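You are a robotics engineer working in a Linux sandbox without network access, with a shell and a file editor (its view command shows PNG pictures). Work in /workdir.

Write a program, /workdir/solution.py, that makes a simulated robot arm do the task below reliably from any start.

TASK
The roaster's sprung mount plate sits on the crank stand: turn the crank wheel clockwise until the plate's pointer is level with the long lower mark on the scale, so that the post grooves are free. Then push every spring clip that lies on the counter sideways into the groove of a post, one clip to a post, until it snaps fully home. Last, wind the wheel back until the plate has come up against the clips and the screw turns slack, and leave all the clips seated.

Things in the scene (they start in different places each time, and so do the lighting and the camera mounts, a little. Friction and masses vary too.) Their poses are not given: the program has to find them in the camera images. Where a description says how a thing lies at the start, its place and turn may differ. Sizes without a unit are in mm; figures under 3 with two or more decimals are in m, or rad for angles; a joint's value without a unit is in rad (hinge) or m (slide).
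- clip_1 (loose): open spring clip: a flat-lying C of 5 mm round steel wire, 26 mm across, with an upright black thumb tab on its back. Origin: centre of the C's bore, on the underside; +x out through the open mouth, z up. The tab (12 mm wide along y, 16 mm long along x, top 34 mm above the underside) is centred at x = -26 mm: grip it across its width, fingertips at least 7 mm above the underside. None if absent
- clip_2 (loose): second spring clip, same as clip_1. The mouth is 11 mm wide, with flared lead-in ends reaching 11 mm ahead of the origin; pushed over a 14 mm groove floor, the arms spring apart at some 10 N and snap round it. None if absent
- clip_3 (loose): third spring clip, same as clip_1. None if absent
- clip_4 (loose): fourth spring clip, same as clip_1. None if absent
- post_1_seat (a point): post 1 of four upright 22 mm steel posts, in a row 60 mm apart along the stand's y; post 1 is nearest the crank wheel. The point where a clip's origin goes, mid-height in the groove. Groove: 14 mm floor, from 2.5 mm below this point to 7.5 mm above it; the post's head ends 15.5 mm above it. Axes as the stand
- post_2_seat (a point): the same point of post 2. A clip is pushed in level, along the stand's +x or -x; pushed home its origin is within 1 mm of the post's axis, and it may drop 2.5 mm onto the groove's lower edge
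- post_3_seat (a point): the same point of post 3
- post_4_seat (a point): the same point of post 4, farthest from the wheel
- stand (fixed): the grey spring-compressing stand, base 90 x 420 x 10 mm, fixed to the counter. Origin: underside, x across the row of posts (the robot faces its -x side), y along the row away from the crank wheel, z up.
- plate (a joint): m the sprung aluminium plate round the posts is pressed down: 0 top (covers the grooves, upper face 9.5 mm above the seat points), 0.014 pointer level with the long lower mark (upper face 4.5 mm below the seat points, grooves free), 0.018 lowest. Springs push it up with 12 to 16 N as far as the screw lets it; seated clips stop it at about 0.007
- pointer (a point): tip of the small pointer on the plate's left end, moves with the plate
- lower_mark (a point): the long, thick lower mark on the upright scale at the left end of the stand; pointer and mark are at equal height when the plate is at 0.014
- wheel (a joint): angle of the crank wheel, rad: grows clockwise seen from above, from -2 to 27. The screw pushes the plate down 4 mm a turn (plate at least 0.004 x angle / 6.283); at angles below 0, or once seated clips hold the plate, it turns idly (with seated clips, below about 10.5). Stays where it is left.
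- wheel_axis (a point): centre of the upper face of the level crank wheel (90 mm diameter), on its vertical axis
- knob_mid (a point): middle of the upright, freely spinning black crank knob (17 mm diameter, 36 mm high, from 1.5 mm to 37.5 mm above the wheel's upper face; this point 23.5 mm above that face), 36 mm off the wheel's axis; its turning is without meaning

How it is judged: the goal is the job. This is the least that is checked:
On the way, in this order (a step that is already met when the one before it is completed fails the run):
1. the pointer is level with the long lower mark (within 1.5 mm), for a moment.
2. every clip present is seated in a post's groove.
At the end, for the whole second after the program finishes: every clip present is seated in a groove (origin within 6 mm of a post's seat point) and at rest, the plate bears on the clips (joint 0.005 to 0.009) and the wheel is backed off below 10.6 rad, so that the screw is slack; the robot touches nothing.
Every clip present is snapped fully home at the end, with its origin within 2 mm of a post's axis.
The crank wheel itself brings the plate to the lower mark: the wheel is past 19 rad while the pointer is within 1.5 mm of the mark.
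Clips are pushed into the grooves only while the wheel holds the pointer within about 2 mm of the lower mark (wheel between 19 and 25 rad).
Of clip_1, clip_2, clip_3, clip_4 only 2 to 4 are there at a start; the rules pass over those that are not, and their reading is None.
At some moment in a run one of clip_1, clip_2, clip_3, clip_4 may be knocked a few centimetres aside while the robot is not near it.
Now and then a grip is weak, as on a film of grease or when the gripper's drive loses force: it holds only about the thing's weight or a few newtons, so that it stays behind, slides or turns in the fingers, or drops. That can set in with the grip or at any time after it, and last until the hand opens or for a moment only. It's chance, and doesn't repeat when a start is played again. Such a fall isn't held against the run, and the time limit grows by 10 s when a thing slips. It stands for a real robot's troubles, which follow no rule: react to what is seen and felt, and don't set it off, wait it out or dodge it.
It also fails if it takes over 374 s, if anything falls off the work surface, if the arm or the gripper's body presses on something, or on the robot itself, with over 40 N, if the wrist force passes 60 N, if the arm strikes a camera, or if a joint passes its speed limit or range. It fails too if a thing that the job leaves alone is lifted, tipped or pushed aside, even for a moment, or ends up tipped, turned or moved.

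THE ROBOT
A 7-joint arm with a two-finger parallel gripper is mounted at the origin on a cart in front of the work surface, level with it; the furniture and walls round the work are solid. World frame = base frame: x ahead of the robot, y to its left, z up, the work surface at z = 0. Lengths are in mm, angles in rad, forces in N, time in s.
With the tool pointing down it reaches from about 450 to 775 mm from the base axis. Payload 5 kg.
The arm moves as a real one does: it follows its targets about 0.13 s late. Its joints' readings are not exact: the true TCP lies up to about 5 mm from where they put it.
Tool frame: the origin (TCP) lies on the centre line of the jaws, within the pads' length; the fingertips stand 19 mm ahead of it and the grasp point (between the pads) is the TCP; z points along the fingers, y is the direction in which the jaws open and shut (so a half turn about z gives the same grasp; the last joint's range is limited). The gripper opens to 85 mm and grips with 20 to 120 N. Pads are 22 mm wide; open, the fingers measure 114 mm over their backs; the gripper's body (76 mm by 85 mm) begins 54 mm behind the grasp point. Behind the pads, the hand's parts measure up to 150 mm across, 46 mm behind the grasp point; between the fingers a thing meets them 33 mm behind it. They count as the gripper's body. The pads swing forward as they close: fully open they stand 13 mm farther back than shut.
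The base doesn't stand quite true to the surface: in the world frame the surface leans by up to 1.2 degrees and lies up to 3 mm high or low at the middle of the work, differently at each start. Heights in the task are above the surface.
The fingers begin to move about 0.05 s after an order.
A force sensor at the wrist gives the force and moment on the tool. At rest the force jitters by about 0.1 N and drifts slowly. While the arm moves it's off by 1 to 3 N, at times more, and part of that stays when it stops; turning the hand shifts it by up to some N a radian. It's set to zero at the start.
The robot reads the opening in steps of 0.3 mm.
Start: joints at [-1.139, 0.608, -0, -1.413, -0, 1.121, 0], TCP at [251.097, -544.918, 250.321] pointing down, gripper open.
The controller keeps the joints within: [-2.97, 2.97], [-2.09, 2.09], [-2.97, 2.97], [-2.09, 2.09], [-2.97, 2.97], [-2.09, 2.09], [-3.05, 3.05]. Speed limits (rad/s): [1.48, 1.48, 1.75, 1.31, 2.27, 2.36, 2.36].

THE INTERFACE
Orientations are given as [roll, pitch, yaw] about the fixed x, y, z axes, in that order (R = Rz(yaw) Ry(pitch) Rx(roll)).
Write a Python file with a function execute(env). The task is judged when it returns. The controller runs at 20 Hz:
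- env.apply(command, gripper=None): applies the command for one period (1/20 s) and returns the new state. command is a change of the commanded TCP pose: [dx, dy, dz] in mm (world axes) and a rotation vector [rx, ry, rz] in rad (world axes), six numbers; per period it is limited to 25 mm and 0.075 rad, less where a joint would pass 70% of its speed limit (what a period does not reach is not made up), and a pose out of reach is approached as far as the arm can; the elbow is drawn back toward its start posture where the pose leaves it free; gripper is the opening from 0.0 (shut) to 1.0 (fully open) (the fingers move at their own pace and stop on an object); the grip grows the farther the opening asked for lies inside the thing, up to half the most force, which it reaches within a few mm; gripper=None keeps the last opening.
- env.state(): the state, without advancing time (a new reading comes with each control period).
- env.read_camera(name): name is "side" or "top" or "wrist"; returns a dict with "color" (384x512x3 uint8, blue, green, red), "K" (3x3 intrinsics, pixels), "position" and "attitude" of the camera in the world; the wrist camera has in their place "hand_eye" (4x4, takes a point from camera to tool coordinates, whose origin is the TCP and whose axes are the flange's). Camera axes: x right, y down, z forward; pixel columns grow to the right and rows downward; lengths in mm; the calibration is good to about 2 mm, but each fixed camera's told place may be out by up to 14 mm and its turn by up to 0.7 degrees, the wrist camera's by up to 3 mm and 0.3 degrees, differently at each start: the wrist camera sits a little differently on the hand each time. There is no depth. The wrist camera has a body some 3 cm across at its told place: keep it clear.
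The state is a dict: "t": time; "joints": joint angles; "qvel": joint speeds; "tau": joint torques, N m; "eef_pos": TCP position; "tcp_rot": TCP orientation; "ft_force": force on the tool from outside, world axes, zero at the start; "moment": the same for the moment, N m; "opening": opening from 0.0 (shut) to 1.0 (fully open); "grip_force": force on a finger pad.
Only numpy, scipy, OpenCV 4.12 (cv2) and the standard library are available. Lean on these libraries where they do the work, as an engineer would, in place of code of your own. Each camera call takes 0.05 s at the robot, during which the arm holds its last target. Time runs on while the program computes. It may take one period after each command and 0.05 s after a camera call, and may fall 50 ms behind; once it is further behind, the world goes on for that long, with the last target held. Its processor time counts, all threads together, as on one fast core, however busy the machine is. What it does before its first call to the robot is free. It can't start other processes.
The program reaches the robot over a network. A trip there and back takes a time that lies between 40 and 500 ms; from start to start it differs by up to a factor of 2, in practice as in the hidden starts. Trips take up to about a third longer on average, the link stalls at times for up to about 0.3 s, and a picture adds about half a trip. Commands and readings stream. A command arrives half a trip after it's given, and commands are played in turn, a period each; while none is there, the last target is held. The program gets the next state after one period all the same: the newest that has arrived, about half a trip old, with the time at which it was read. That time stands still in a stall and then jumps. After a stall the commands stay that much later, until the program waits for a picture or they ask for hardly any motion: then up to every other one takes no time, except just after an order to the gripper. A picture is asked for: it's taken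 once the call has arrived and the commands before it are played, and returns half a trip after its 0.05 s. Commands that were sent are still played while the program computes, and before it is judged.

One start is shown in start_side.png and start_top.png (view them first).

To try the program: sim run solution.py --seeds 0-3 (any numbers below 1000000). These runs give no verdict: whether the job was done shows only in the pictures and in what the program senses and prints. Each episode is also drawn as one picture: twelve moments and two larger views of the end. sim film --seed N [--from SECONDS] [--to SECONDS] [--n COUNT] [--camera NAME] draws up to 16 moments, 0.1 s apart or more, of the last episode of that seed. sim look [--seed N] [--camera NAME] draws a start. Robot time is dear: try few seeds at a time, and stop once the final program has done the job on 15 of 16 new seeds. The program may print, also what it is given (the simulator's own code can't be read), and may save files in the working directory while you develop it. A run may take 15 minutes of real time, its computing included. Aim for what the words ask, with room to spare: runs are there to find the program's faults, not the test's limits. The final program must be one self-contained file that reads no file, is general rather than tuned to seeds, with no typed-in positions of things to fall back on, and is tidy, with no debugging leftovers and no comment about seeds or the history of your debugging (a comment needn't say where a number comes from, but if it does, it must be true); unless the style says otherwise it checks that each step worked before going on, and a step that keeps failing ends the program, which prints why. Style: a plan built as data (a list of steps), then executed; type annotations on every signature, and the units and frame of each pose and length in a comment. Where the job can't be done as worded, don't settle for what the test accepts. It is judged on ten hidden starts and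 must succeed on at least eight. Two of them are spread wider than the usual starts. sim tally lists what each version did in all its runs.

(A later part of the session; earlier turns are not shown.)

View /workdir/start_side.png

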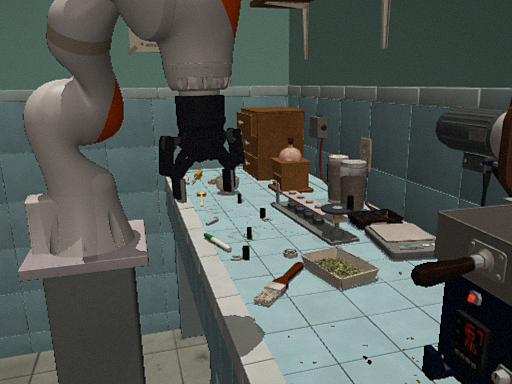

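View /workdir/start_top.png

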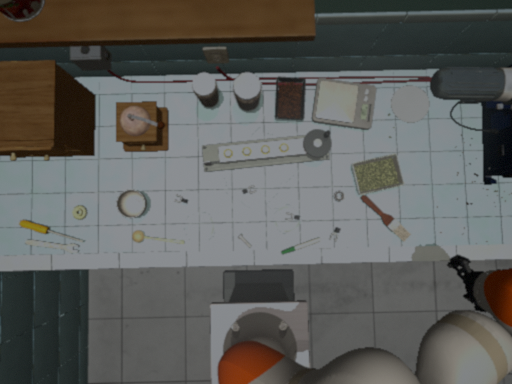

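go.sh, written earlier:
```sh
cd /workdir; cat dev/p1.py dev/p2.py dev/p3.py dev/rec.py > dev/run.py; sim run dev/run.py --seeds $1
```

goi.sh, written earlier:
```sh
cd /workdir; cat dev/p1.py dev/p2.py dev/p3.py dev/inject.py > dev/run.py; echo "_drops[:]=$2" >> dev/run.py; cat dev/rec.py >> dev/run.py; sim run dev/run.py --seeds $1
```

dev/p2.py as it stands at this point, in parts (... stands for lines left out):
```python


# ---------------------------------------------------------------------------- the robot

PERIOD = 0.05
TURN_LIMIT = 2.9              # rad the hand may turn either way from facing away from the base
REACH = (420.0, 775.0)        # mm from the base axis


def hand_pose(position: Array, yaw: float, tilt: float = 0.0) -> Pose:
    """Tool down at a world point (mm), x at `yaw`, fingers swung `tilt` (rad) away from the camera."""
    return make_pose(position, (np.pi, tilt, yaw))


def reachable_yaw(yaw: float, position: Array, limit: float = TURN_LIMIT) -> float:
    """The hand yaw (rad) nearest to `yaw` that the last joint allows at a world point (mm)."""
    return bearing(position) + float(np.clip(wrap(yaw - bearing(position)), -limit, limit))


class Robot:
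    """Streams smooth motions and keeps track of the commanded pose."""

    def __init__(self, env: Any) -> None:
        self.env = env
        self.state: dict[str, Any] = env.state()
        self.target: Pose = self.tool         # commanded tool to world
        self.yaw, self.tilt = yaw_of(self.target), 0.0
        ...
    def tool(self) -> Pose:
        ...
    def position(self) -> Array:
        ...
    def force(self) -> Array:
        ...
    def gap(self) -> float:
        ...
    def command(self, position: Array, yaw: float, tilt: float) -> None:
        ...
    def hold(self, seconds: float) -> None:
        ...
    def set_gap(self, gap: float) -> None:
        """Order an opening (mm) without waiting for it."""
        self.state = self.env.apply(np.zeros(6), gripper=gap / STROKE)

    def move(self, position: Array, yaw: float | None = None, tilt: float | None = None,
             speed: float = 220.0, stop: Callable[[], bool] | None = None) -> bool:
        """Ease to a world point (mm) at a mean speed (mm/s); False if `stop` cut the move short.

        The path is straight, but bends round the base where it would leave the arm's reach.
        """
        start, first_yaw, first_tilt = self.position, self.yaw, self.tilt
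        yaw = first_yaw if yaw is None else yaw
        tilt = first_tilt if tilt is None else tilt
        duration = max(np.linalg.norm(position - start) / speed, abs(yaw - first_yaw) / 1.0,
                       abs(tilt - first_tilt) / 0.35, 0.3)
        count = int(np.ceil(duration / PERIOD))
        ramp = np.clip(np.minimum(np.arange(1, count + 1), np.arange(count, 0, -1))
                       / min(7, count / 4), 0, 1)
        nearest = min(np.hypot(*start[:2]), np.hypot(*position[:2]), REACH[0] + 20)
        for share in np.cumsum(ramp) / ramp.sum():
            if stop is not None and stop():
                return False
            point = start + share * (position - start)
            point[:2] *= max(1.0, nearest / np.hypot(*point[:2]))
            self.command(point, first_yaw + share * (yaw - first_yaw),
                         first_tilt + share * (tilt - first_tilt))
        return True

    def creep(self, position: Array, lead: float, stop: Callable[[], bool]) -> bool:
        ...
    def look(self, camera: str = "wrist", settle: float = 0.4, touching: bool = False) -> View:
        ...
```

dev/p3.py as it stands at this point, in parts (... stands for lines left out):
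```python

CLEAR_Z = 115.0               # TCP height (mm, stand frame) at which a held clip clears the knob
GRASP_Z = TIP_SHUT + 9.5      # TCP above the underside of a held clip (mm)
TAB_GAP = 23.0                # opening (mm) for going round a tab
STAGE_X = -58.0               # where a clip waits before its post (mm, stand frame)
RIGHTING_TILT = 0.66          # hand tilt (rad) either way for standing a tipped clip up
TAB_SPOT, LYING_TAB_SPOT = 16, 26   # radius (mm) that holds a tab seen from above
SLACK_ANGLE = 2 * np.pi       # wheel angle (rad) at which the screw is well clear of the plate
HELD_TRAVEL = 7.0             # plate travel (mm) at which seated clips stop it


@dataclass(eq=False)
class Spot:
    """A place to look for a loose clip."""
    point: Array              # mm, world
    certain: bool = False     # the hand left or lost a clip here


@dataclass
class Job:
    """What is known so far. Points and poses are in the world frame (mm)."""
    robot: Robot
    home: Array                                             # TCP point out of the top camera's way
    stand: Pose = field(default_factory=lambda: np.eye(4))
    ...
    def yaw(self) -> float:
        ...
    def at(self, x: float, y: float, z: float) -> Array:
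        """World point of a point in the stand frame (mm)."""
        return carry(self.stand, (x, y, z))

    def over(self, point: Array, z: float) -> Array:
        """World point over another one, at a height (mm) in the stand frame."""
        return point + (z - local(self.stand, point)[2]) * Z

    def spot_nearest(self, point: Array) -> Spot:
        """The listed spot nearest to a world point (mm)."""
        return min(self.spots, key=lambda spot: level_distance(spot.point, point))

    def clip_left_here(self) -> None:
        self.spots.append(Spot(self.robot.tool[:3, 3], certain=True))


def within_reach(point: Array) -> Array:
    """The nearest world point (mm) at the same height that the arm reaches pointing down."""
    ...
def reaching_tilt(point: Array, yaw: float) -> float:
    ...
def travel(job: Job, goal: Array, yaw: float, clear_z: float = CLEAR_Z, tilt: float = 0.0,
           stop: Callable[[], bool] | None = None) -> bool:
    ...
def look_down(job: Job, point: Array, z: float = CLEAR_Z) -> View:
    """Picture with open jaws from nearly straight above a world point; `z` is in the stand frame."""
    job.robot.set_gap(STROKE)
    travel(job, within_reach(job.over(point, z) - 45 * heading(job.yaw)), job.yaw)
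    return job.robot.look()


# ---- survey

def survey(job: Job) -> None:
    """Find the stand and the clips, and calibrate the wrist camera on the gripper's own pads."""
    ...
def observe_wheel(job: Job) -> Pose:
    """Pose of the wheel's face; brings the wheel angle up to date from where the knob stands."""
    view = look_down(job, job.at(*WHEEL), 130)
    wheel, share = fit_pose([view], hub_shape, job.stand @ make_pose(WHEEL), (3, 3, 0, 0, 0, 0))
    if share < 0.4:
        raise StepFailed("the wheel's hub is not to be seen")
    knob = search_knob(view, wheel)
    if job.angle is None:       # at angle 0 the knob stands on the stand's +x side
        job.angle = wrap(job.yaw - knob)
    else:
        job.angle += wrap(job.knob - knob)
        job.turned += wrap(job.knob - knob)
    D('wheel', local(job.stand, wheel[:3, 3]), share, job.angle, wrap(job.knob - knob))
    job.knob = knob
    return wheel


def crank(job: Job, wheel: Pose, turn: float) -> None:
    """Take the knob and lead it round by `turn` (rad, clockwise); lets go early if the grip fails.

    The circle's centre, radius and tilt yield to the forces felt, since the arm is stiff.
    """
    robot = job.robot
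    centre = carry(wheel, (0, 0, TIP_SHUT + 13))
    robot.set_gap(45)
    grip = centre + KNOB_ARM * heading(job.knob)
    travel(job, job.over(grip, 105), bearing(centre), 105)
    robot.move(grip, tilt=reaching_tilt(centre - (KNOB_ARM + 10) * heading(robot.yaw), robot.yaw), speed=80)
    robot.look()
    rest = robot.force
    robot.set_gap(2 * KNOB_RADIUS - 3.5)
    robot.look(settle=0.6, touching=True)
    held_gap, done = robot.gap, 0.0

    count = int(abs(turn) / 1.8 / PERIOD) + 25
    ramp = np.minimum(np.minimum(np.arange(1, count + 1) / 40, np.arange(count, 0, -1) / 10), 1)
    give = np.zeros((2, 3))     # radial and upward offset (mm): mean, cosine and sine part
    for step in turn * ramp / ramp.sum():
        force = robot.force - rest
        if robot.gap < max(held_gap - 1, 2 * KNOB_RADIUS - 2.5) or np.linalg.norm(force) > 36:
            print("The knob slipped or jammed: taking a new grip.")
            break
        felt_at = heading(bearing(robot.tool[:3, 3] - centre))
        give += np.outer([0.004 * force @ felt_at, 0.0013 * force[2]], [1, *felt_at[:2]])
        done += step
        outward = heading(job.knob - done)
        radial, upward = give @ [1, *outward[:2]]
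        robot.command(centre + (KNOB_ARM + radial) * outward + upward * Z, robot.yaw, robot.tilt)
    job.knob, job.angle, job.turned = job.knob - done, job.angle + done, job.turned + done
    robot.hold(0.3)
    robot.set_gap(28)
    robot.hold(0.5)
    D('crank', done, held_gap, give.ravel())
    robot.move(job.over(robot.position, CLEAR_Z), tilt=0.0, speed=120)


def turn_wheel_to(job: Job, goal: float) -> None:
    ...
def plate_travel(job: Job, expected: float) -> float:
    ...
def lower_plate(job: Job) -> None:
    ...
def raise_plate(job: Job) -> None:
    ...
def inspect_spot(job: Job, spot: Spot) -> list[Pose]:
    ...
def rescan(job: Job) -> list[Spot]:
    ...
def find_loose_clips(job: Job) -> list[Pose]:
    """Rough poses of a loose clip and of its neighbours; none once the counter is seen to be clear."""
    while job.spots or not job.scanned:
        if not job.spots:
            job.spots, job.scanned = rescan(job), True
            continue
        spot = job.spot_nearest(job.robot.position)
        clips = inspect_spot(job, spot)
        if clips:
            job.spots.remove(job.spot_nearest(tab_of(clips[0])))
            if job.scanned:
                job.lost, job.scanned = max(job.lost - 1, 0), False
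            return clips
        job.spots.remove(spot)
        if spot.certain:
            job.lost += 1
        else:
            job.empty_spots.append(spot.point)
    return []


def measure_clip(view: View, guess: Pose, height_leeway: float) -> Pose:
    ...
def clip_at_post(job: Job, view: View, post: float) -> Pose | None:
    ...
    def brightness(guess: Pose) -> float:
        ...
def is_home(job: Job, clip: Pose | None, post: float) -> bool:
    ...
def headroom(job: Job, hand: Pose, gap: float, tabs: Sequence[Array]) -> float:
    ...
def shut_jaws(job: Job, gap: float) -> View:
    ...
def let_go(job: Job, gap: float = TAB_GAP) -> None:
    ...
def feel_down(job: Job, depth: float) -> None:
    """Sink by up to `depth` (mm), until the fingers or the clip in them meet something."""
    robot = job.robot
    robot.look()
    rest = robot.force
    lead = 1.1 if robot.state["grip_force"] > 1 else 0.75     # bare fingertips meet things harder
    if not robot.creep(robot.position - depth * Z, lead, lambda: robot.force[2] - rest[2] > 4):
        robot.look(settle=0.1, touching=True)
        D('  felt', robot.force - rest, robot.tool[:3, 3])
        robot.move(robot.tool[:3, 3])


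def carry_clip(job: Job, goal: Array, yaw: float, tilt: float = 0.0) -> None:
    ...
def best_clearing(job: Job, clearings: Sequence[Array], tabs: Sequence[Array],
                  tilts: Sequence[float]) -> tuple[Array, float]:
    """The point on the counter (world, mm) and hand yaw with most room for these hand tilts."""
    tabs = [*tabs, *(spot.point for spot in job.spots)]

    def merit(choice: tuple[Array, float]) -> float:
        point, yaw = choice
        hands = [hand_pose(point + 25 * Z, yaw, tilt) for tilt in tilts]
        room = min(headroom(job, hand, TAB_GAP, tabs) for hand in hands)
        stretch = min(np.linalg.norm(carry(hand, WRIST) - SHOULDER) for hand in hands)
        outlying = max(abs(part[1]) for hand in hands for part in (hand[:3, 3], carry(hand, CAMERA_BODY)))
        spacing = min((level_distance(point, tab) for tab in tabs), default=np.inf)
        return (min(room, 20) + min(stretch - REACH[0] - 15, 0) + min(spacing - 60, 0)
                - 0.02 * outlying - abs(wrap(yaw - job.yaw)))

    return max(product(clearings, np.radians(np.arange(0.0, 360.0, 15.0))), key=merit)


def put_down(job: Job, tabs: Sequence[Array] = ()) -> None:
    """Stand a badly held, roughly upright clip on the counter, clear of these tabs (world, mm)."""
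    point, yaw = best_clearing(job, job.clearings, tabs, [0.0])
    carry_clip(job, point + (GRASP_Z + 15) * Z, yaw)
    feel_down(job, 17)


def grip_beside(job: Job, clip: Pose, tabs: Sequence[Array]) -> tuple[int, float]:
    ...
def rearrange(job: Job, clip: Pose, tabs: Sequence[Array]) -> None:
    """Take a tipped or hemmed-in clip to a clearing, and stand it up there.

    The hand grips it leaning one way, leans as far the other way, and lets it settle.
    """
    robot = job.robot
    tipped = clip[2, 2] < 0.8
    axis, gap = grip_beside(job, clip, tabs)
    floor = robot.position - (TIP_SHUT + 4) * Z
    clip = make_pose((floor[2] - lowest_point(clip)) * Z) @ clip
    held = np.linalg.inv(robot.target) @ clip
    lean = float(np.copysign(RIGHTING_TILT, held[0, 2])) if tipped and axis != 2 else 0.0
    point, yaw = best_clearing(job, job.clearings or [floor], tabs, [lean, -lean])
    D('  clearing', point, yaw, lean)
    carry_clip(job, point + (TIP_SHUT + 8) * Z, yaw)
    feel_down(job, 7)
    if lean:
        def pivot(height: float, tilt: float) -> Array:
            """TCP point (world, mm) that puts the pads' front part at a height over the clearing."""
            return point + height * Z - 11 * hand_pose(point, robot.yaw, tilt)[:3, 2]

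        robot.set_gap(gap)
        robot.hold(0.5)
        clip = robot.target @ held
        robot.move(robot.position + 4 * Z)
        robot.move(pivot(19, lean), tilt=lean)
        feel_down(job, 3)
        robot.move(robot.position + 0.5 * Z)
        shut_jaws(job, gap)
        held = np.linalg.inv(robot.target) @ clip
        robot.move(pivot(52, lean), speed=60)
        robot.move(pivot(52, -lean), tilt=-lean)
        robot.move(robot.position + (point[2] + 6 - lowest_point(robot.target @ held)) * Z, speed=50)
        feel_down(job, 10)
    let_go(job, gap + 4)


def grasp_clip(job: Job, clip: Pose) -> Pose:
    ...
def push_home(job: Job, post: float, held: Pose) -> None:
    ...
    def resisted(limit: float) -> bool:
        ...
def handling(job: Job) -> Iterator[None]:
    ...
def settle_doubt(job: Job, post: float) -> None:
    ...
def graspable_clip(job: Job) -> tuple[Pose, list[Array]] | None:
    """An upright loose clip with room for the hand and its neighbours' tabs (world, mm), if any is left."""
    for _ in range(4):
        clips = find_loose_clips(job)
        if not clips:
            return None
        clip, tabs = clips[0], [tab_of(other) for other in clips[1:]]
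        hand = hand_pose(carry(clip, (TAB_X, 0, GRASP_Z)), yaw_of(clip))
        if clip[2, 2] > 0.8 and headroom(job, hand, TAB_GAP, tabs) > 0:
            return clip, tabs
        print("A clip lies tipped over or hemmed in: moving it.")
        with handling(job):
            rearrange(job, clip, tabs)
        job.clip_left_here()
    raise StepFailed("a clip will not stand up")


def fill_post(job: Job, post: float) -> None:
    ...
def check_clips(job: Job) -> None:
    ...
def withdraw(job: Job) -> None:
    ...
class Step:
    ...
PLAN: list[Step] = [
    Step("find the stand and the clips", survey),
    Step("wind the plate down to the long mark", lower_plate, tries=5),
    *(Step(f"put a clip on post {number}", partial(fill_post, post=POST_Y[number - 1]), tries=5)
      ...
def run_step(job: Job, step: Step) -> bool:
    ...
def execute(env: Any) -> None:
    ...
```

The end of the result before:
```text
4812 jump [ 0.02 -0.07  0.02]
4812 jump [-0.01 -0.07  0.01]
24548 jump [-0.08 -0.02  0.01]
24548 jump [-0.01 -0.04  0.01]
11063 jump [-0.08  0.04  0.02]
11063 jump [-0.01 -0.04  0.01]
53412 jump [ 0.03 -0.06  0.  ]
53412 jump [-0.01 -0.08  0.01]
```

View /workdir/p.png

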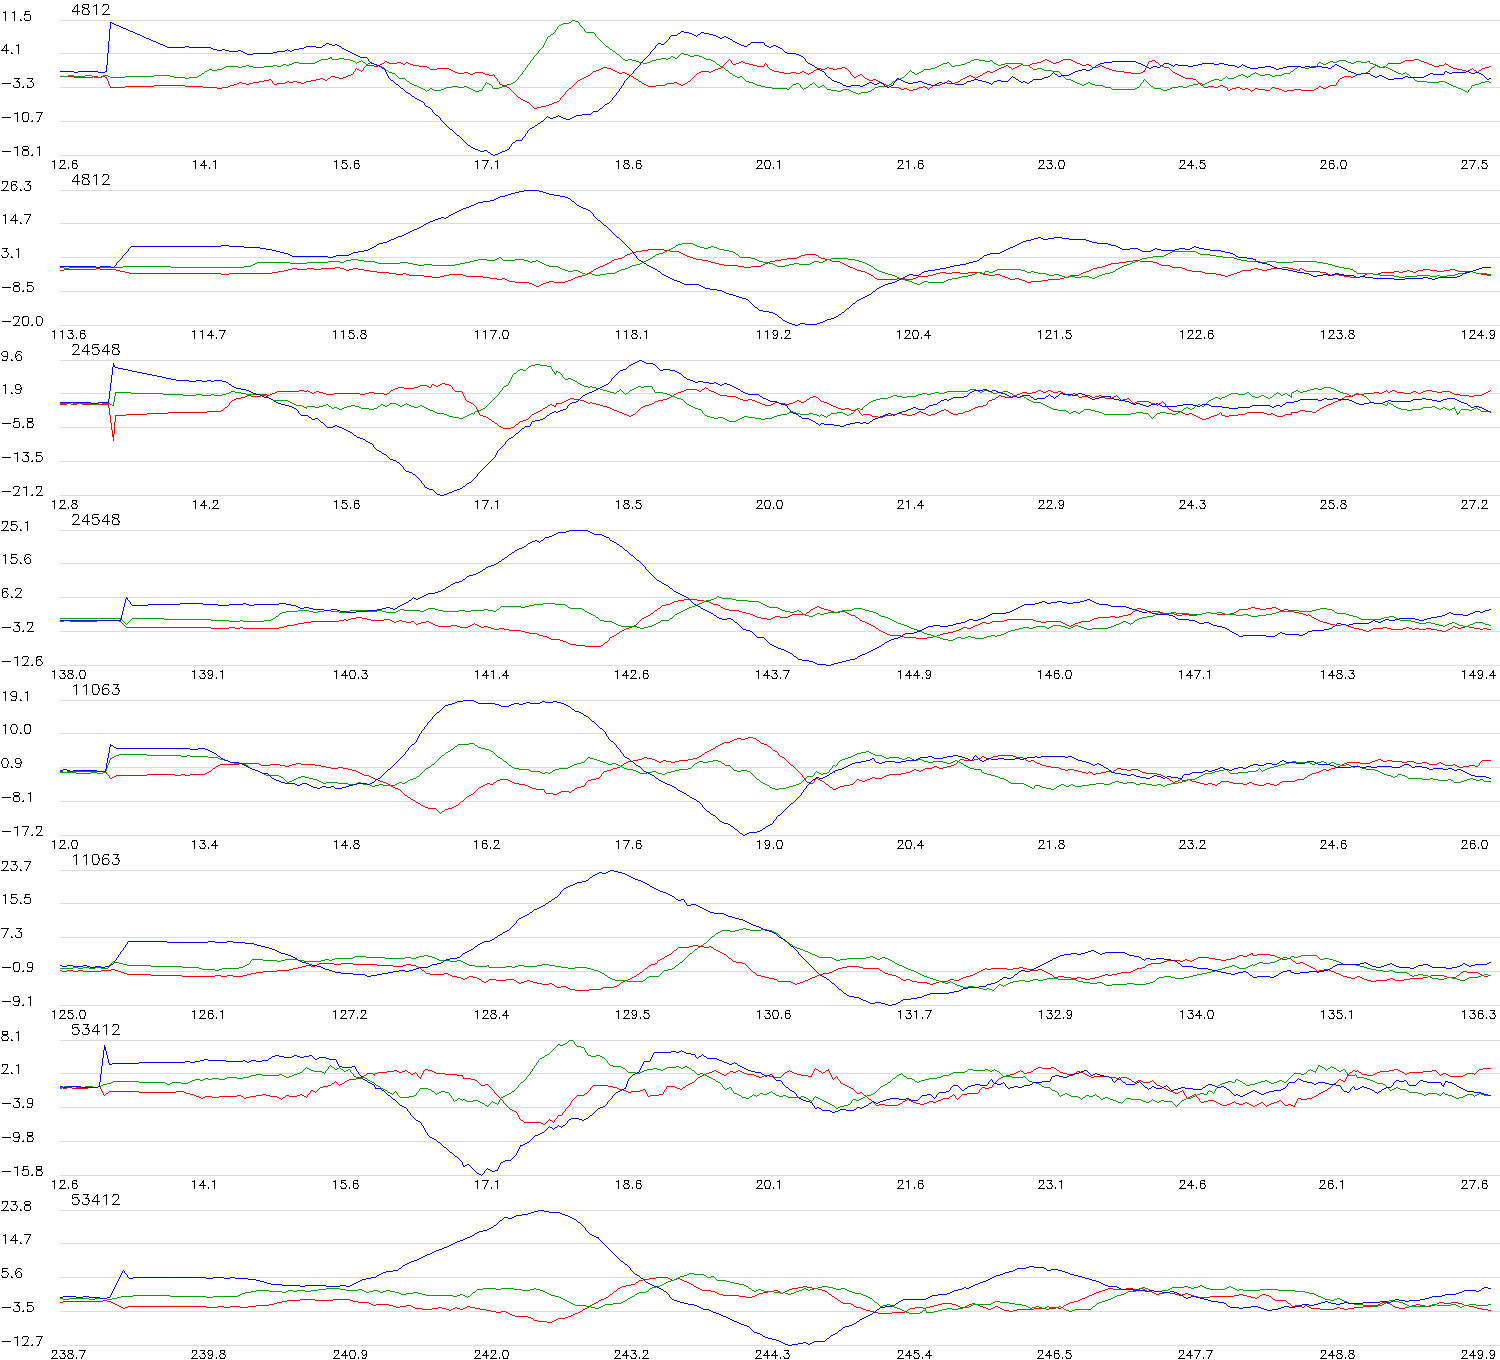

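```bash
cd /workdir; python3 - <<'E'
def sub(f,pairs):
    s=open(f).read()
    for a,b in pairs:
        assert s.count(a)==1,(f,a,s.count(a))
        s=s.replace(a,b)
    open(f,'w').write(s)
s=open('dev/p2.py').read()
old=s[s.index("        start, first_yaw, first_tilt = self.position"):s.index("    def creep")]
new='''        start = np.array([*self.position, self.yaw, self.tilt])
        end = np.array([*position, self.yaw if yaw is None else yaw, self.tilt if tilt is None else tilt])
        change = np.abs(end - start)
        duration = max(np.linalg.norm(change[:3]) / speed, change[3] / 1.0, change[4] / 0.35, 0.3)
        path = eased_path(start, end, duration)
        while (load := joint_load(np.vstack([start, path]))) > 1:
            duration *= 1.05 * min(load, 2)
            path = eased_path(start, end, duration)
        for waypoint in path:
            if stop is not None and stop():
                return False
            self.command(waypoint[:3], *waypoint[3:])
        return True

'''
sub('dev/p2.py',[(old,new),
("        The path is straight, but bends round the base where it would leave the arm's reach.\n",
 "        It goes slower where a joint would be too fast, as the controller would cut the move short.\n"),
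("REACH = (420.0, 775.0)        # mm from the base axis\n",
 "REACH = (420.0, 775.0)        # mm from the base axis\nUPPER_ARM, FOREARM = 420.0, 400.0   # mm\nJOINT_PACE = (0.8, 1.45)      # rad/s that the elbow and the last joint may be asked for\n"),
("class Robot:\n",'''def eased_path(start: Array, end: Array, duration: float) -> Array:
    """One waypoint a period, each as TCP x, y, z (mm, world), hand yaw and tilt (rad).

    The path is straight, but bends round the base where it would leave the arm's reach.
    """
    count = int(np.ceil(duration / PERIOD))
    ramp = np.clip(np.minimum(np.arange(1, count + 1), np.arange(count, 0, -1)) / min(7, count / 4), 0, 1)
    path = start + np.outer(np.cumsum(ramp) / ramp.sum(), end - start)
    nearest = min(np.hypot(*start[:2]), np.hypot(*end[:2]), REACH[0] + 20)
    path[:, :2] *= np.maximum(1.0, nearest / np.hypot(*path[:, :2].T))[:, None]
    return path


def joint_load(path: Array) -> float:
    """Highest speed of the elbow or the last joint along an eased path, as a share of their pace."""
    yaw, tilt = path[:, 3], path[:, 4:]
    wrist = path[:, :3] - WRIST[2] * (np.sin(tilt) * heading(yaw) + np.cos(tilt) * Z)
    span = np.linalg.norm(wrist - SHOULDER, axis=1)
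    elbow = np.arccos(np.minimum((span ** 2 - UPPER_ARM ** 2 - FOREARM ** 2) / (2 * UPPER_ARM * FOREARM), 0.95))
    joints = np.column_stack([elbow, yaw - np.arctan2(wrist[:, 1], wrist[:, 0])])
    return float((np.abs(np.diff(joints, axis=0)) / PERIOD / JOINT_PACE).max())


class Robot:
'''),
("elbow = np.arccos(np.minimum((span ** 2 - UPPER_ARM ** 2 - FOREARM ** 2) / (2 * UPPER_ARM * FOREARM), 0.95))\n",
 "cosine = (span ** 2 - UPPER_ARM ** 2 - FOREARM ** 2) / (2 * UPPER_ARM * FOREARM)\n    elbow = np.arccos(np.minimum(cosine, 0.95))\n"),
])
sub('dev/p3.py',[
('''    travel(job, job.over(grip, 105), bearing(centre), 105)
''','''    travel(job, job.over(grip, 105), bearing(centre), 105)
    robot.look()
'''),
('''    robot.look()
    rest = robot.force
    robot.set_gap(2 * KNOB_RADIUS - 3.5)
''','''    robot.look()
    D('  at knob', robot.tool[:3, 3] - grip)
    if np.linalg.norm(robot.tool[:3, 3] - grip) > 0.8:
        raise StepFailed("the hand does not get to the knob")
    rest = robot.force
    robot.set_gap(2 * KNOB_RADIUS - 3.5)
'''),
("1.8 / PERIOD) + 25","1.8 / PERIOD) + 50"),("np.arange(1, count + 1) / 40","np.arange(1, count + 1) / 90"),
])
E
cat >> dev/rec.py <<'E'
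_look=Robot.look
def _l(s,camera='wrist',settle=0.4,touching=False):
    t=s.target.copy(); v=_look(s,camera,settle,touching)
    e=s.tool[:3,3]-t[:3,3]; a=Rotation.from_matrix(s.tool[:3,:3]@t[:3,:3].T).magnitude()
    if not touching and (np.linalg.norm(e)>.4 or a>.004): D('DRIFT',e,float(a),float(np.abs(s.state['qvel']).max()))
    return v
Robot.look=_l
E
bash dev/go.sh 116-117
```

```text
seed 116: stopped at 99.51 s: the force at the wrist passed 60 N (99.51 s, 1.98 s of it while the program computed)
  peaks (forces smoothed over 0.04 s; joint_speed as a share of its limit): {'wrist_N': 61.89, 'joint_speed': 0.55}
  printed:
    [8.5 #3] pads [ 2.81 -0.38  1.4 ] 0.92
    [8.6 #3] stand [672.78 -48.01  57.22] -0.08 0.88
    [8.6 #3] spots [[ 491.28  -60.01   20.  ]
     [ 555.28 -146.01   20.  ]
     [ 563.28   67.99   20.  ]]
    [10.3 #4]   knob 0.99 0.22
    [10.3 #4] wheel [   0.28 -105.68   35.  ] 1.0 0.04 0.12
    [13.1 #6]   at knob [ 0. -0. -0.]
    [29.6 #7] crank 21.95 15.37 [ 0.32  0.09  0.41 -0.15  0.47  0.25]
    [31.4 #8]   knob 0.96 0.17
    [31.4 #8] wheel [   0.23 -105.6    35.  ] 1.0 21.96 -0.03
    Wheel at 22.0 rad, pointer +0.3 mm from the long mark.
    [41.2 #10]   cand [553.75  43.8    5.61] 0.98
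    [45.1 #11]   clip [-2.07 -0.63 -3.17] 0.96
    [47.2 #12]   grip 10.94 59.69 [-1.48 -1.09  8.76] [565.9   69.16  31.15]
    [47.2 #12]   clip [ 0.08 -0.39  1.11] 0.96
    [50.7 #13]   clip [-0.08  0.1   0.  ] 0.96
    [50.7 #13]   post [-0.76  0.46  0.  ] 0.93 [26.13  0.51 27.6 ]
    [56.6 #14]   push [ 1.25  0.04 -0.52] [-16.75  -0.21   2.29] -1.5 10.94
    [58.2 #15]   at post 180.0 [-28.78 180.84  12.73] [ -2.   180.71  -3.  ] 1.0 -0.1
    [61.7 #16]   cand [525.98 -94.17   5.15] 0.96
    [61.7 #16]   cand [ 555.44 -175.22    5.15] 0.98
    [65.0 #17]   clip [-0.11 -0.93 -2.68] 0.96
    [67.1 #18]   grip 10.94 59.67 [-2.16  0.66  7.54] [ 521.32 -119.86   31.11]
    [67.1 #18]   clip [ 0.06 -0.48  0.43] 0.96
    [70.4 #19]   clip [-0.11 -0.04  0.  ] 0.96
    [70.4 #19]   post [-0.86  0.64  0.  ] 0.93 [26.04  0.41 28.21]
    [76.9 #20]   push [ 1.58 -0.   -0.46] [-16.29   0.15   3.06] -2.0 10.94
    [78.4 #21]   at post 120.0 [-28.57 121.47  12.34] [ -1.58 120.65  -3.  ] 1.0 -0.1
    [81.8 #22]   cand [ 555.44 -175.23    5.15] 0.98
    A clip lies tipped over or hemmed in: moving it.
    [81.9 #22]   beside 0 0 -1 [-104.16 -110.64  -29.  ]
    [87.0 #23]   refit [ 1.72  1.42 -3.37] 0.94
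    [91.6 #25]   felt [-3.02  0.8  14.66] [ 561.74 -148.29   27.37]
    [93.5 #26]   grip 14.78 58.55 [-0.67 -0.72  3.15] [ 561.86 -148.29   31.47]
    [93.5 #26]   clearing [565.36  69.29   3.54] 6.02 0.0
    /workdir/data/r_45290.pkl
seed 117: ran (153.88 s, 2.77 s of it while the program computed)
  peaks (forces smoothed over 0.04 s; joint_speed as a share of its limit): {'wrist_N': 17.24, 'joint_speed': 0.56}
  printed:
    [9.4 #3] pads [1.59 1.31 3.47] 0.92
    [9.4 #3] stand [678.44 -40.71  54.17] -0.09 0.95
    [9.4 #3] spots [[ 422.94 -160.71   20.  ]
     [ 494.94  269.29   20.  ]
     [ 558.94    3.29   20.  ]]
    [11.3 #4]   knob 0.97 0.28
    [11.3 #4] wheel [   0.31 -105.73   35.  ] 0.98 0.05 0.14
    [14.7 #6]   at knob [0.01 0.01 0.01]
    [31.6 #7] crank 21.95 15.08 [ 0.33 -0.01  0.41  0.21  0.23  0.61]
    [33.3 #8]   knob 0.96 0.28
    [33.3 #8] wheel [   0.23 -105.63   35.  ] 0.98 21.97 -0.02
    Wheel at 22.0 rad, pointer -0.1 mm from the long mark.
    [43.4 #10]   cand [505.77 245.44   5.18] 0.98
    [46.4 #11]   clip [-1.46  0.61  0.13] 0.96
    [48.9 #12]   grip 10.64 59.79 [-1.1  -1.86  8.86] [492.03 269.17  34.02]
    [48.9 #12]   clip [ 0.3  -0.19  0.44] 0.96
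    [51.9 #13]   clip [-0.2   0.03 -0.  ] 0.93
    [51.9 #13]   post [-0.59  0.92  0.  ] 0.9 [26.24  0.31 28.26]
    [60.1 #14]   push [ 1.57  0.   -0.52] [-16.24  -0.22   1.73] -2.0 10.64
    [61.9 #15]   at post 180.0 [-29.62 180.73  10.88] [ -2.6  180.3   -4.43] 1.0 -0.1
    [65.3 #16]   cand [583.08  39.56   2.53] 0.98
    [65.3 #16]   cand [438.75 105.11   2.53] 0.41
    [67.8 #17]   clip [-0.6   0.18 -0.36] 0.96
    [70.2 #18]   grip 10.64 59.98 [-2.47  0.22 11.08] [556.58  40.26  30.92]
    [70.2 #18]   clip [ 0.3  -0.27  0.66] 0.96
    [72.1 #19]   clip [-0.18 -0.11 -0.  ] 0.91
    [72.1 #19]   post [-0.54  0.86 -0.  ] 0.93 [26.21  0.25 28.09]
    [79.8 #20]   push [ 1.6  -0.03 -0.43] [-16.69  -0.29   4.35] -2.0 10.64
    [81.6 #21]   at post 120.0 [-29.29 120.68  10.93] [ -2.26 120.35  -4.38] 1.0 -0.1
    [85.6 #22]   cand [ 418.95 -139.91    0.74] 0.94
    [89.8 #23]   clip [-0.82 -1.63 -1.01] 0.87
    [92.0 #24]   grip 10.64 60.03 [-4.4   3.19 16.94] [ 428.38 -165.05   28.45]
    [92.0 #24]   clip [ 0.2  -0.31  0.46] 0.88
    [95.9 #25]   clip [-0.33 -0.13  0.  ] 0.91
    [95.9 #25]   post [-0.49  0.9   0.  ] 1.0 [26.17  0.24 28.26]
    [103.4 #26]   push [ 1.69 -0.09 -0.42] [-14.97  -1.54   4.53] -2.25 10.64
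    [105.2 #27]   at post 60.0 [-28.72  61.17  11.39] [-1.83 60.41 -4.14] 1.0 -0.1
    [110.1 #28] rescan []
    [115.2 #29]   at post 180.0 [-27.96 180.96  11.37] [ -0.43 180.17  -3.  ] 1.0 0.02
    [115.3 #29]   at post 120.0 [-27.86 120.41  11.24] [ -0.25 120.38  -3.  ] 1.0 -0.18
    [117.6 #30]   at post 60.0 [-27.62  61.11  11.12] [ 0.05 61.2  -3.  ] 1.0 -0.1
    3 clips seen on their posts, at most 1.2 mm off the axis.
    [119.8 #31]   knob 0.95 0.28
    [119.8 #31] wheel [   0.26 -105.69   35.  ] 0.98 21.97 0.0
    [122.7 #33]   at knob [0.01 0.01 0.01]
    [136.0 #34] crank -15.68 15.08 [ 0.27 -0.07  0.38  0.33  0.18  0.29]
    [138.3 #35]   knob 0.97 0.28
    [138.3 #35] wheel [   0.34 -105.64   35.  ] 0.98 6.31 0.03
    Wheel at 6.3 rad, plate held 7.1 mm down.
    [148.4 #37]   at post 180.0 [-26.2  181.2   17.09] [ -0.41 180.34  -0.2 ] 1.0 0.02
    [148.5 #37]   at post 120.0 [-25.84 120.42  17.31] [ -0.11 119.83  -0.08] 1.0 -0.14
    [150.8 #38]   at post 60.0 [-25.64  60.85  16.51] [ 0.18 60.05 -0.74] 1.0 -0.1
    3 clips seen on their posts, at most 0.5 mm off the axis.
    Done: 3 clips seated, the plate against them, the screw slack.
    /workdir/data/r_4341.pkl
seed 116 drawn, picture: /workdir/pics/film_49_116.png
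seed 117 drawn, picture: /workdir/pics/film_49_117.png
2 run
```

```bash
cd /workdir; sim film --seed 116 --from 81.5 --to 99.5 --n 12 --camera wrist; python3 - <<'E'
import pickle,numpy as np
np.set_printoptions(precision=2,suppress=True,linewidth=220)
sh,log=pickle.load(open('data/r_45290.pkl','rb'))
for l in log[-34:]:
    p=np.array(l['eef_pos']);print('%.2f'%l['t'],p,np.array(l['tcp_rot']),np.array(l['ft_force']),'%.1f'%(85*l['opening']),l['g'])
E
```

View /workdir/pics/part_10_116.png

```text
picture: /workdir/pics/part_10_116.png
97.75 [564.93  42.59 172.49] [ 3.14  0.   -0.64] [-0.63  0.62 -0.89] 14.8 None
97.80 [564.99  46.48 172.5 ] [ 3.14  0.   -0.58] [-0.19 -0.72 -1.35] 14.8 None
97.85 [565.05  50.36 172.51] [ 3.14  0.   -0.53] [ 0.56  0.33 -1.08] 14.8 None
97.90 [565.12  54.18 172.52] [ 3.14  0.   -0.47] [ 0.67  0.08 -1.56] 14.8 None
97.92 [565.14  55.4  172.53] [ 3.14  0.   -0.46] [ 0.55  0.03 -1.38] 14.8 None
97.94 [565.17  57.18 172.54] [ 3.14  0.   -0.43] [ 0.11  1.09 -0.86] 14.8 None
97.99 [565.22  60.4  172.55] [ 3.14  0.   -0.39] [ 0.18 -0.1  -0.27] 14.8 None
98.10 [565.3   65.68 172.58] [ 3.14  0.   -0.31] [-0.5  -0.06 -0.32] 14.8 None
98.14 [565.31  66.99 172.56] [ 3.14  0.   -0.3 ] [ 0.1   0.34 -0.47] 14.8 None
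98.19 [565.36  68.18 172.48] [-3.14 -0.   -0.28] [-0.03  0.94  0.27] 14.8 None
98.24 [565.39  68.8  171.88] [-3.14 -0.   -0.27] [-0.05  0.16  0.66] 14.8 None
98.28 [565.42  69.08 170.71] [-3.14 -0.   -0.27] [-0.39  0.08 -0.06] 14.8 None
98.28 [565.42  69.08 170.71] [-3.14 -0.   -0.27] [-0.39  0.08 -0.06] 14.8 None
98.33 [565.45  69.22 168.34] [-3.14 -0.   -0.26] [ 0.   -0.35  0.6 ] 14.8 None
98.45 [565.52  69.35 158.21] [-3.14 -0.   -0.26] [-0.04 -0.61  0.73] 14.8 None
98.50 [565.52  69.36 151.93] [-3.14 -0.   -0.26] [-1.03  0.64  0.21] 14.8 None
98.55 [565.49  69.37 145.02] [-3.14 -0.   -0.26] [ 0.03  0.6  -0.26] 14.8 None
98.60 [565.48  69.37 137.83] [-3.14 -0.   -0.26] [-0.64 -0.23 -0.24] 14.8 None
98.64 [565.48  69.37 131.71] [-3.14  0.   -0.26] [-0.25  0.05 -0.7 ] 14.8 None
98.68 [565.48  69.36 125.54] [-3.14  0.   -0.26] [-0.43  0.75 -1.51] 14.8 None
98.73 [565.47  69.37 118.09] [-3.14  0.   -0.26] [-0.06  0.77  0.16] 14.8 None
98.78 [565.47  69.37 111.88] [-3.14  0.   -0.26] [-0.26  0.15  0.46] 14.8 None
98.83 [565.47  69.37 104.41] [-3.14  0.   -0.26] [-0.2   1.07 -0.56] 14.8 None
98.88 [565.46  69.36  96.93] [-3.14  0.   -0.26] [-0.31  0.08  0.18] 14.8 None
98.92 [565.46  69.37  89.46] [-3.14  0.   -0.26] [-0.11  0.21 -0.03] 14.8 None
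98.97 [565.46  69.38  81.98] [-3.14  0.   -0.26] [-0.88  0.45 -0.72] 14.8 None
99.04 [565.46  69.37  72.01] [-3.14  0.   -0.26] [-0.4  -0.17  0.04] 14.8 None
99.09 [565.45  69.38  64.54] [-3.14  0.   -0.26] [ 0.29  0.47 -1.08] 14.8 None
99.14 [565.44  69.37  57.16] [-3.14  0.   -0.26] [ 0.06 -0.34 -0.53] 14.8 None
99.19 [565.38  69.36  50.28] [-3.14  0.   -0.26] [-0.25  0.73 -1.39] 14.8 None
99.24 [565.32  69.36  44.28] [ 3.14  0.   -0.26] [-0.66 -0.37 -1.62] 14.8 None
99.28 [565.33  69.35  40.18] [ 3.14  0.   -0.26] [ 0.84  0.44 -0.97] 14.8 None
99.33 [565.26  69.36  36.19] [ 3.14  0.   -0.26] [-0.    0.81 -1.13] 14.8 None
99.38 [565.22  69.34  33.44] [ 3.14  0.   -0.26] [-0.07 -0.06 -1.54] 14.8 None
```

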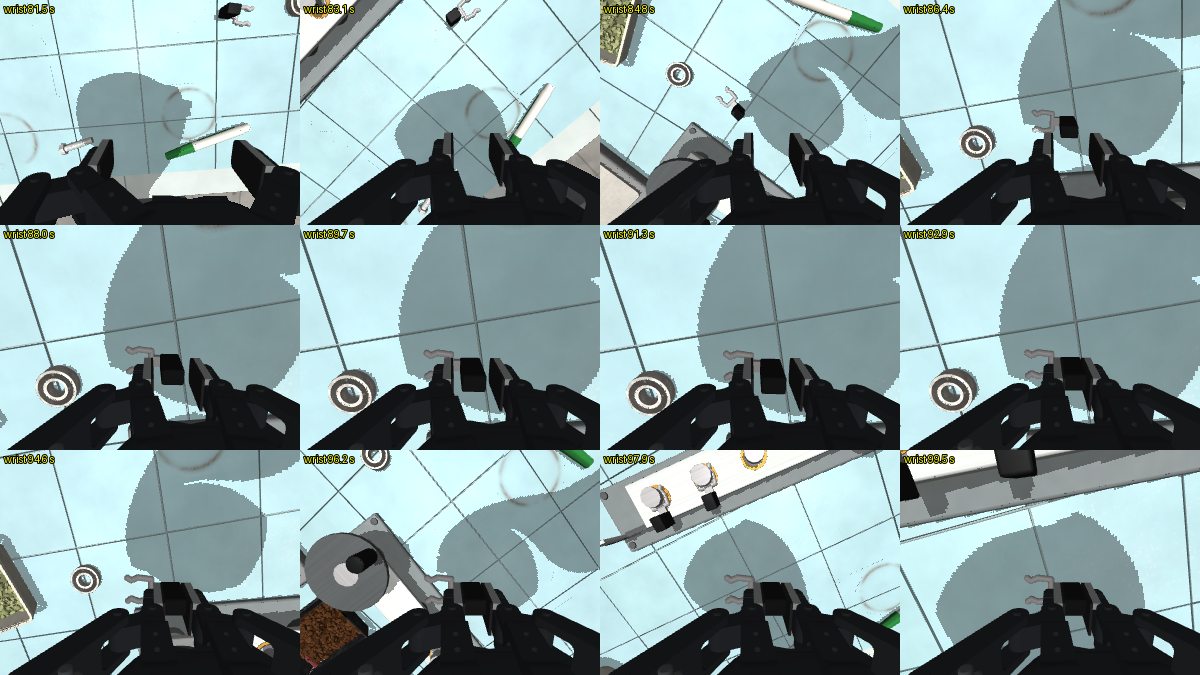

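```bash
cd /workdir; python3 - <<'E'
def sub(f,pairs):
    s=open(f).read()
    for a,b in pairs:
        assert s.count(a)==1,(f,a,s.count(a))
        s=s.replace(a,b)
    open(f,'w').write(s)
sub('dev/p3.py',[
("    certain: bool = False     # the hand left or lost a clip here\n","    certain: bool = False     # the hand left or lost a clip here\n    postponed: bool = False   # its clip waits until the others have made room\n"),
('''    def spot_nearest(self, point: Array) -> Spot:
        """The listed spot nearest to a world point (mm)."""
        return min(self.spots, key=lambda spot: level_distance(spot.point, point))

''',''),
('''        spot = job.spot_nearest(job.robot.position)
''','''        spot = min(job.spots, key=lambda spot: (spot.postponed, level_distance(spot.point, job.robot.position)))
'''.replace("key=lambda spot: (spot.postponed, level_distance(spot.point, job.robot.position)))","key=lambda it: (it.postponed, level_distance(it.point, job.robot.position)))")),
("job.spots.remove(job.spot_nearest(tab_of(clips[0])))","job.spots.remove(min(job.spots, key=lambda it: level_distance(it.point, tab_of(clips[0]))))"),
('''                  tilts: Sequence[float]) -> tuple[Array, float]:
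    """The point on the counter (world, mm) and hand yaw with most room for these hand tilts."""
''','''                  stances: Sequence[tuple[float, float]]) -> tuple[Array, float]:
    """The point on the counter (world, mm) and hand yaw (rad) with most room for the hand.

    `stances` are the turns from that yaw and the tilts (rad) that the hand will take there.
    """
'''),
("hands = [hand_pose(point + 25 * Z, yaw, tilt) for tilt in tilts]","hands = [hand_pose(point + 25 * Z, yaw + turn, tilt) for turn, tilt in stances]"),
("best_clearing(job, job.clearings, tabs, [0.0])","best_clearing(job, job.clearings, tabs, [(0.0, 0.0)])"),
('''    clip = make_pose((floor[2] - lowest_point(clip)) * Z) @ clip
    held = np.linalg.inv(robot.target) @ clip
    lean =''','''    held = np.linalg.inv(robot.target) @ clip
    lean ='''),
('''    point, yaw = best_clearing(job, job.clearings or [floor], tabs, [lean, -lean])
''','''    stances = [(0.0, lean), (0.0 if tipped else yaw_of(clip) - robot.yaw, -lean)]
    point, yaw = best_clearing(job, job.clearings or [floor], tabs, stances)
'''),
('''    carry_clip(job, point + (TIP_SHUT + 8) * Z, yaw)
    feel_down(job, 7)
''','''    carry_clip(job, point + (TIP_SHUT + 17) * Z, yaw)    # the clip may hang well below the fingertips
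    feel_down(job, 16)
'''),
('''        clip = robot.target @ held
        robot.move(robot.position + 4 * Z)
''','''        clip = make_pose((point[2] - lowest_point(robot.target @ held)) * Z) @ robot.target @ held
        robot.move(robot.position + 4 * Z)
'''),
('''    for _ in range(4):
        clips = find_loose_clips(job)''','''    for _ in range(6):
        clips = find_loose_clips(job)'''),
('''        print("A clip lies tipped over or hemmed in: moving it.")
''','''        if not job.clearings and not all(spot.postponed for spot in job.spots):
            job.spots.append(Spot(tab_of(clip), certain=True, postponed=True))
            continue
        print("A clip lies tipped over or hemmed in: moving it.")
'''),
])
E
bash dev/go.sh 116-116 | tail -52
```

```text
    [50.7 #13]   post [-0.75  0.47  0.  ] 0.93 [26.13  0.52 27.63]
    [56.6 #14]   push [ 1.24  0.04 -0.52] [-16.59  -0.02   2.34] -1.5 10.94
    [58.1 #15]   at post 180.0 [-28.83 180.86  12.68] [ -2.01 180.68  -3.  ] 1.0 -0.1
    [61.6 #16]   cand [526.01 -94.16   5.15] 0.96
    [61.6 #16]   cand [ 555.45 -175.23    5.15] 0.97
    [64.8 #17]   clip [-0.14 -0.92 -2.85] 0.96
    [67.0 #18]   grip 11.82 3.52 [-0.92 -0.07  0.15] [ 521.27 -119.89   30.81]
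    The grip is weak: taking a new one.
    [68.9 #19]   grip 11.82 1.56 [-0.81 -0.15 -0.17] [ 521.26 -119.88   30.8 ]
    The grip is weak: taking a new one.
    [70.8 #20]   grip 10.94 59.56 [-1.67  0.12  4.71] [ 521.32 -119.89   30.91]
    [70.8 #20]   clip [ 0.03 -0.59  0.61] 0.96
    [74.1 #21]   clip [-0.07 -0.06  0.  ] 0.96
    [74.1 #21]   post [-0.89  0.63 -0.  ] 0.86 [26.03  0.52 27.99]
    [80.9 #22]   push [ 1.59 -0.03 -0.53] [-15.63  -0.31   1.06] -1.75 10.94
    [82.5 #23]   at post 120.0 [-28.57 121.28  12.44] [ -1.62 120.65  -3.  ] 1.0 -0.1
    [85.8 #24]   cand [ 555.3  -175.28    5.15] 0.98
    A clip lies tipped over or hemmed in: moving it.
    [85.9 #24]   beside 0 0 -1 [-104.38 -110.7   -29.  ]
    [91.0 #25]   refit [ 1.91  1.46 -3.28] 0.94
    [95.2 #27]   felt [-3.64  0.06 14.08] [ 561.69 -148.31   27.39]
    [97.2 #28]   grip 14.78 58.54 [-1.44 -0.59  3.53] [ 561.8  -148.29   31.48]
    [97.2 #28]   clearing [ 521.76 -119.96    2.91] 0.0 0.0
    [108.0 #30]   felt [-9.33  2.18 37.5 ] [ 521.87 -119.92   31.17]
    [111.4 #31]   cand [523.18 -94.84   4.96] 0.98
    [115.0 #32]   clip [-0.53 -0.84 -2.42] 0.96
    [117.2 #33]   grip 10.94 59.71 [-2.47  0.44  7.07] [ 523.98 -121.37   31.18]
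    [117.2 #33]   clip [ 0.09 -0.48  0.5 ] 0.96
    [120.6 #34]   clip [-0.13 -0.03 -0.  ] 0.96
    [120.6 #34]   post [-0.58  0.54  0.  ] 1.0 [26.08  0.41 28.14]
    [126.3 #35]   push [ 1.59 -0.02 -0.47] [-16.21  -0.47   3.26] -2.0 10.94
    [128.0 #36]   at post 60.0 [-28.9   61.07  11.31] [-1.98 60.06 -4.15] 1.0 -0.1
    [132.7 #37] rescan []
    [137.4 #38]   at post 180.0 [-28.08 180.66  11.12] [ -0.43 179.83  -3.  ] 1.0 0.06
    [137.5 #38]   at post 120.0 [-28.14 120.71  10.93] [ -0.37 120.5   -3.  ] 1.0 -0.18
    [139.5 #39]   at post 60.0 [-27.79  60.99  11.07] [-0.09 60.63 -2.99] 1.0 -0.1
    3 clips seen on their posts, at most 0.7 mm off the axis.
    [141.5 #40]   knob 0.96 0.19
    [141.5 #40] wheel [   0.25 -105.66   35.  ] 1.0 21.96 0.0
    [144.0 #42]   at knob [-0.   -0.01 -0.01]
    [157.2 #43] crank -15.68 15.08 [ 0.36 -0.06  0.37  0.56  0.37 -0.09]
    [159.1 #44]   knob 0.99 0.22
    [159.1 #44] wheel [   0.3  -105.59   35.  ] 1.0 6.31 0.02
    Wheel at 6.3 rad, plate held 7.2 mm down.
    [168.9 #46]   at post 180.0 [-26.44 181.    16.94] [ -0.57 180.12  -0.23] 0.99 0.02
    [169.0 #46]   at post 120.0 [-26.22 120.59  16.6 ] [ -0.34 119.77  -0.56] 1.0 -0.18
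    [171.0 #47]   at post 60.0 [-25.76  60.79  16.95] [ 0.12 60.09 -0.22] 1.0 -0.1
    3 clips seen on their posts, at most 0.6 mm off the axis.
    Done: 3 clips seated, the plate against them, the screw slack.
    /workdir/data/r_45290.pkl
seed 116 drawn, picture: /workdir/pics/film_50_116.png
1 run
```

```bash
cd /workdir; python3 - <<'E'
def sub(f,pairs):
    s=open(f).read()
    for a,b in pairs:
        assert s.count(a)==1,(f,a,s.count(a))
        s=s.replace(a,b)
    open(f,'w').write(s)
sub('dev/p3.py',[
('''    lead = 1.1 if robot.state["grip_force"] > 1 else 0.75     # bare fingertips meet things harder
''',''),("depth * Z, lead, lambda","depth * Z, 0.7, lambda"),
('''        job.angle = wrap(job.yaw - knob)
''','''        job.angle = (job.yaw - knob - LOWEST_ANGLE) % (2 * np.pi) + LOWEST_ANGLE
'''),
("SLACK_ANGLE =","LOWEST_ANGLE = -2.1           # wheel angle (rad) just beyond its lower stop\nSLACK_ANGLE ="),
])
E
cat >> dev/inject.py <<'E'

_hr=headroom; _first=[1]
def headroom(*a):
    if _first: _first.pop(); D('INJECT hemmed'); return -1.0
    return _hr(*a)
E
bash dev/goi.sh 19 "[-24,None,-110]" | tail -110
```

```text
seed 19: ran (297.34 s, 5.24 s of it while the program computed)
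  peaks (forces smoothed over 0.04 s; joint_speed as a share of its limit): {'wrist_N': 24.8, 'joint_speed': 0.57}
  printed:
    [8.9 #3] pads [-0.48 -0.21  0.94] 0.95
    [8.9 #3] stand [606.31 -18.82  54.75] -0.35 0.82
    [8.9 #3] spots [[438.81   3.18  20.  ]
     [448.81 269.18  20.  ]
     [476.81  93.18  20.  ]]
    [10.8 #4]   knob 0.74 0.17
    [10.8 #4] wheel [   0.56 -105.66   35.  ] 1.0 -0.56 -0.21
    [13.7 #6]   at knob [0.01 0.01 0.  ]
    [30.7 #7] crank 22.55 15.37 [ 0.34 -0.12  0.54 -0.41  0.64  0.45]
    [32.5 #8]   knob 0.91 0.23
    [32.5 #8] wheel [   0.44 -105.64   35.  ] 1.0 21.95 -0.04
    Wheel at 22.0 rad, pointer -0.2 mm from the long mark.
    [42.4 #10]   cand [418.88 277.48   5.68] 0.98
    [42.6 #10] INJECT hemmed
    [45.0 #11]   cand [462.64  -5.92   3.57] 0.97
    [45.0 #11]   cand [501.8   88.64   3.57] 0.98
    [47.2 #12]   clip [-0.79  0.05 -2.91] 0.96
    [49.4 #13]   grip 10.94 59.96 [-2.03 -0.66 10.6 ] [475.54  93.54  29.33]
    [49.4 #13]   clip [ 0.07 -0.37  0.87] 0.96
    [50.9 #13] INJECT -24
    [51.8 #14]   clip [ 0.02 -0.01 -0.  ] 0.96
    [51.8 #14]   post [-1.09  0.47 -0.  ] 0.93 [26.    0.36 27.8 ]
    [56.2 #15]   push [-20.98  -0.03  -0.01] [ 0.27 -0.18  0.2 ] 4.0 0.0
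    put a clip on post 4, try 1 of 5: the clip did not snap home
    [61.7 #17]   at post 180.0 [-27.08 180.74  20.71] [ -3.91 180.74   0.02] 0.38 -0.02
    [63.7 #18]   tipped [601.59 155.38  17.2 ] 0.75 [-0.85 -0.12 -0.51] -0.29
    A clip lies tipped over or hemmed in: moving it.
    [63.8 #18]   beside 1 0 -1 [-66.24 163.77 -29.01]
    [68.7 #19]   refit [-7.24  1.17  4.32] 0.23
    [77.5 #21]   felt [-6.06 -0.77 18.27] [600.79 158.17  24.2 ]
    [79.5 #22]   grip 14.78 54.68 [1.11 0.32 3.68] [600.98 158.2   28.37]
    [79.5 #22]   clearing [475.48  93.26   1.53] 5.24 0.66
    [96.6 #24]   felt [-1.32 -1.46  8.06] [475.54  93.19  26.06]
    [104.5 #26]   grip 13.89 56.82 [-0.26  0.24  1.73] [478.84  87.47  26.78]
    [122.7 #28]   cand [491.01 111.28   3.84] 0.98
    [125.8 #29]   clip [-0.4  -0.44 -2.55] 0.96
    [128.1 #30]   grip 11.82 1.83 [-0.3  -0.04 -0.34] [473.42  91.6   29.79]
    The grip is weak: taking a new one.
    [130.1 #31]   grip 10.64 59.26 [-1.33 -0.34  6.64] [473.46  91.61  29.9 ]
    [130.1 #31]   clip [-0.04 -0.47  0.46] 0.96
    [133.1 #32]   clip [ 0.   -0.11 -0.  ] 0.96
    [133.1 #32]   post [-1.14  0.42  0.  ] 0.97 [25.92  0.45 28.16]
    [139.8 #33]   push [ 1.58  0.06 -0.35] [-15.68  -0.83   3.87] -2.0 10.64
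    [141.4 #34]   at post 180.0 [-29.49 181.04  11.32] [ -2.59 179.91  -4.19] 1.0 -0.1
    [145.3 #35]   cand [462.97  -7.06   2.24] 0.98
    [147.5 #36]   clip [-0.94  0.07 -2.9 ] 0.96
    [149.7 #37]   grip 11.82 8.25 [-0.35  0.18  0.16] [437.55   1.77  27.85]
    The grip is weak: taking a new one.
    [151.7 #38]   grip 10.64 60.07 [-1.61  0.03  6.16] [437.54   1.77  27.92]
    [151.7 #38]   clip [-0.17 -0.52  0.64] 0.96
    [153.3 #38] INJECT -110
    [156.6 #39]   clip [-3.47  1.05  0.  ] 0.11
    put a clip on post 3, try 1 of 5: the clip is not where it should be
    [159.5 #40]   tipped [509.04 104.22  16.38] 0.68 [-0.06  1.    0.07] 4.14
    [159.5 #40]   tipped [509.04 104.22  16.38] 0.88 [ 0.18  0.98 -0.01] -4.08
    A clip lies tipped over or hemmed in: moving it.
    [159.8 #40]   beside 0 0 -1 [-133.04   77.43  -28.95]
    [162.9 #41]   refit [0.36 1.53 1.39] 0.63
    [171.5 #43]   felt [-5.44 -1.76 24.22] [508.76 101.59  21.73]
    [173.6 #44]   grip 14.78 56.51 [ 0.35 -0.24  3.99] [508.85 101.59  25.82]
    [173.6 #44]   clearing [473.64  91.34   1.75] 5.24 0.66
    [185.8 #46]   felt [-4.1  -1.53 18.45] [473.7   91.35  24.78]
    [193.9 #48]   grip 13.89 56.69 [-0.2   0.28  1.86] [477.01  85.54  27.02]
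    [206.0 #50]   felt [-2.24  1.11 14.39] [470.34  96.95  31.02]
    [211.7 #51]   cand [493.37 106.04   3.8 ] 0.94
    [214.7 #52]   clip [-0.52 -0.53 -2.51] 0.96
    [216.9 #53]   grip 10.64 59.49 [-2.55 -0.17 10.29] [474.45  87.5   29.95]
    [216.9 #53]   clip [ 0.01 -0.32  0.51] 0.96
    [220.0 #54]   clip [ 0.01 -0.09  0.  ] 0.96
    [220.0 #54]   post [-0.86  0.46 -0.  ] 1.0 [25.97  0.3  28.15]
    [226.6 #55]   push [ 1.65 -0.06 -0.36] [-15.09   0.16   3.38] -2.0 10.64
    [228.2 #56]   at post 120.0 [-29.16 121.08  11.35] [ -2.27 119.98  -4.17] 1.0 -0.1
    [232.0 #57]   cand [419.25 277.3    5.32] 0.98
    [235.9 #58]   clip [-0.83 -0.75 -3.08] 0.96
    [238.1 #59]   grip 10.64 59.92 [-1.43 -0.62  7.71] [420.18 250.49  30.86]
    [238.1 #59]   clip [ 0.05 -0.35  0.51] 0.96
    [241.8 #60]   clip [-0.02 -0.04  0.  ] 0.96
    [241.8 #60]   post [-0.66  0.44  0.  ] 0.97 [26.02  0.33 28.12]
    [248.5 #61]   push [ 1.66 -0.06 -0.38] [-14.1   -0.89   2.3 ] -2.0 10.64
    [250.3 #62]   at post 60.0 [-28.82  60.99  11.33] [-1.91 59.96 -4.14] 1.0 -0.1
    [255.1 #63] rescan []
    [260.0 #64]   at post 180.0 [-27.76 181.03  13.63] [ -0.13 179.78  -0.52] 1.0 -0.1
    [260.1 #64]   at post 120.0 [-28.14 120.77  10.91] [ -0.37 120.32  -3.  ] 1.0 -0.22
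    [262.3 #65]   at post 60.0 [-27.76  60.99  11.03] [-0.05 60.73 -3.  ] 1.0 -0.1
    3 clips seen on their posts, at most 0.8 mm off the axis.
    [264.3 #66]   knob 0.91 0.22
    [264.3 #66] wheel [   0.49 -105.66   35.  ] 1.0 21.95 0.0
    [267.1 #68]   at knob [-0.01  0.   -0.  ]
    [280.4 #69] crank -15.67 15.08 [ 0.34 -0.04  0.43  0.68  0.62  0.21]
    [282.2 #70]   knob 0.85 0.2
    [282.2 #70] wheel [   0.47 -105.6    35.  ] 1.0 6.32 0.03
    Wheel at 6.3 rad, plate held 7.2 mm down.
    [292.2 #72]   at post 180.0 [-26.38 181.26  17.5 ] [ -0.41 180.13   0.48] 1.0 -0.14
    [292.3 #72]   at post 120.0 [-26.39 120.46  16.18] [ -0.48 119.33  -0.92] 1.0 -0.14
    [294.5 #73]   at post 60.0 [-25.92  60.72  16.4 ] [ 0.   60.01 -0.69] 1.0 -0.1
    3 clips seen on their posts, at most 0.8 mm off the axis.
    Done: 3 clips seated, the plate against them, the screw slack.
    /workdir/data/r_33526.pkl
seed 19 drawn, picture: /workdir/pics/film_51_19.png
1 run
```

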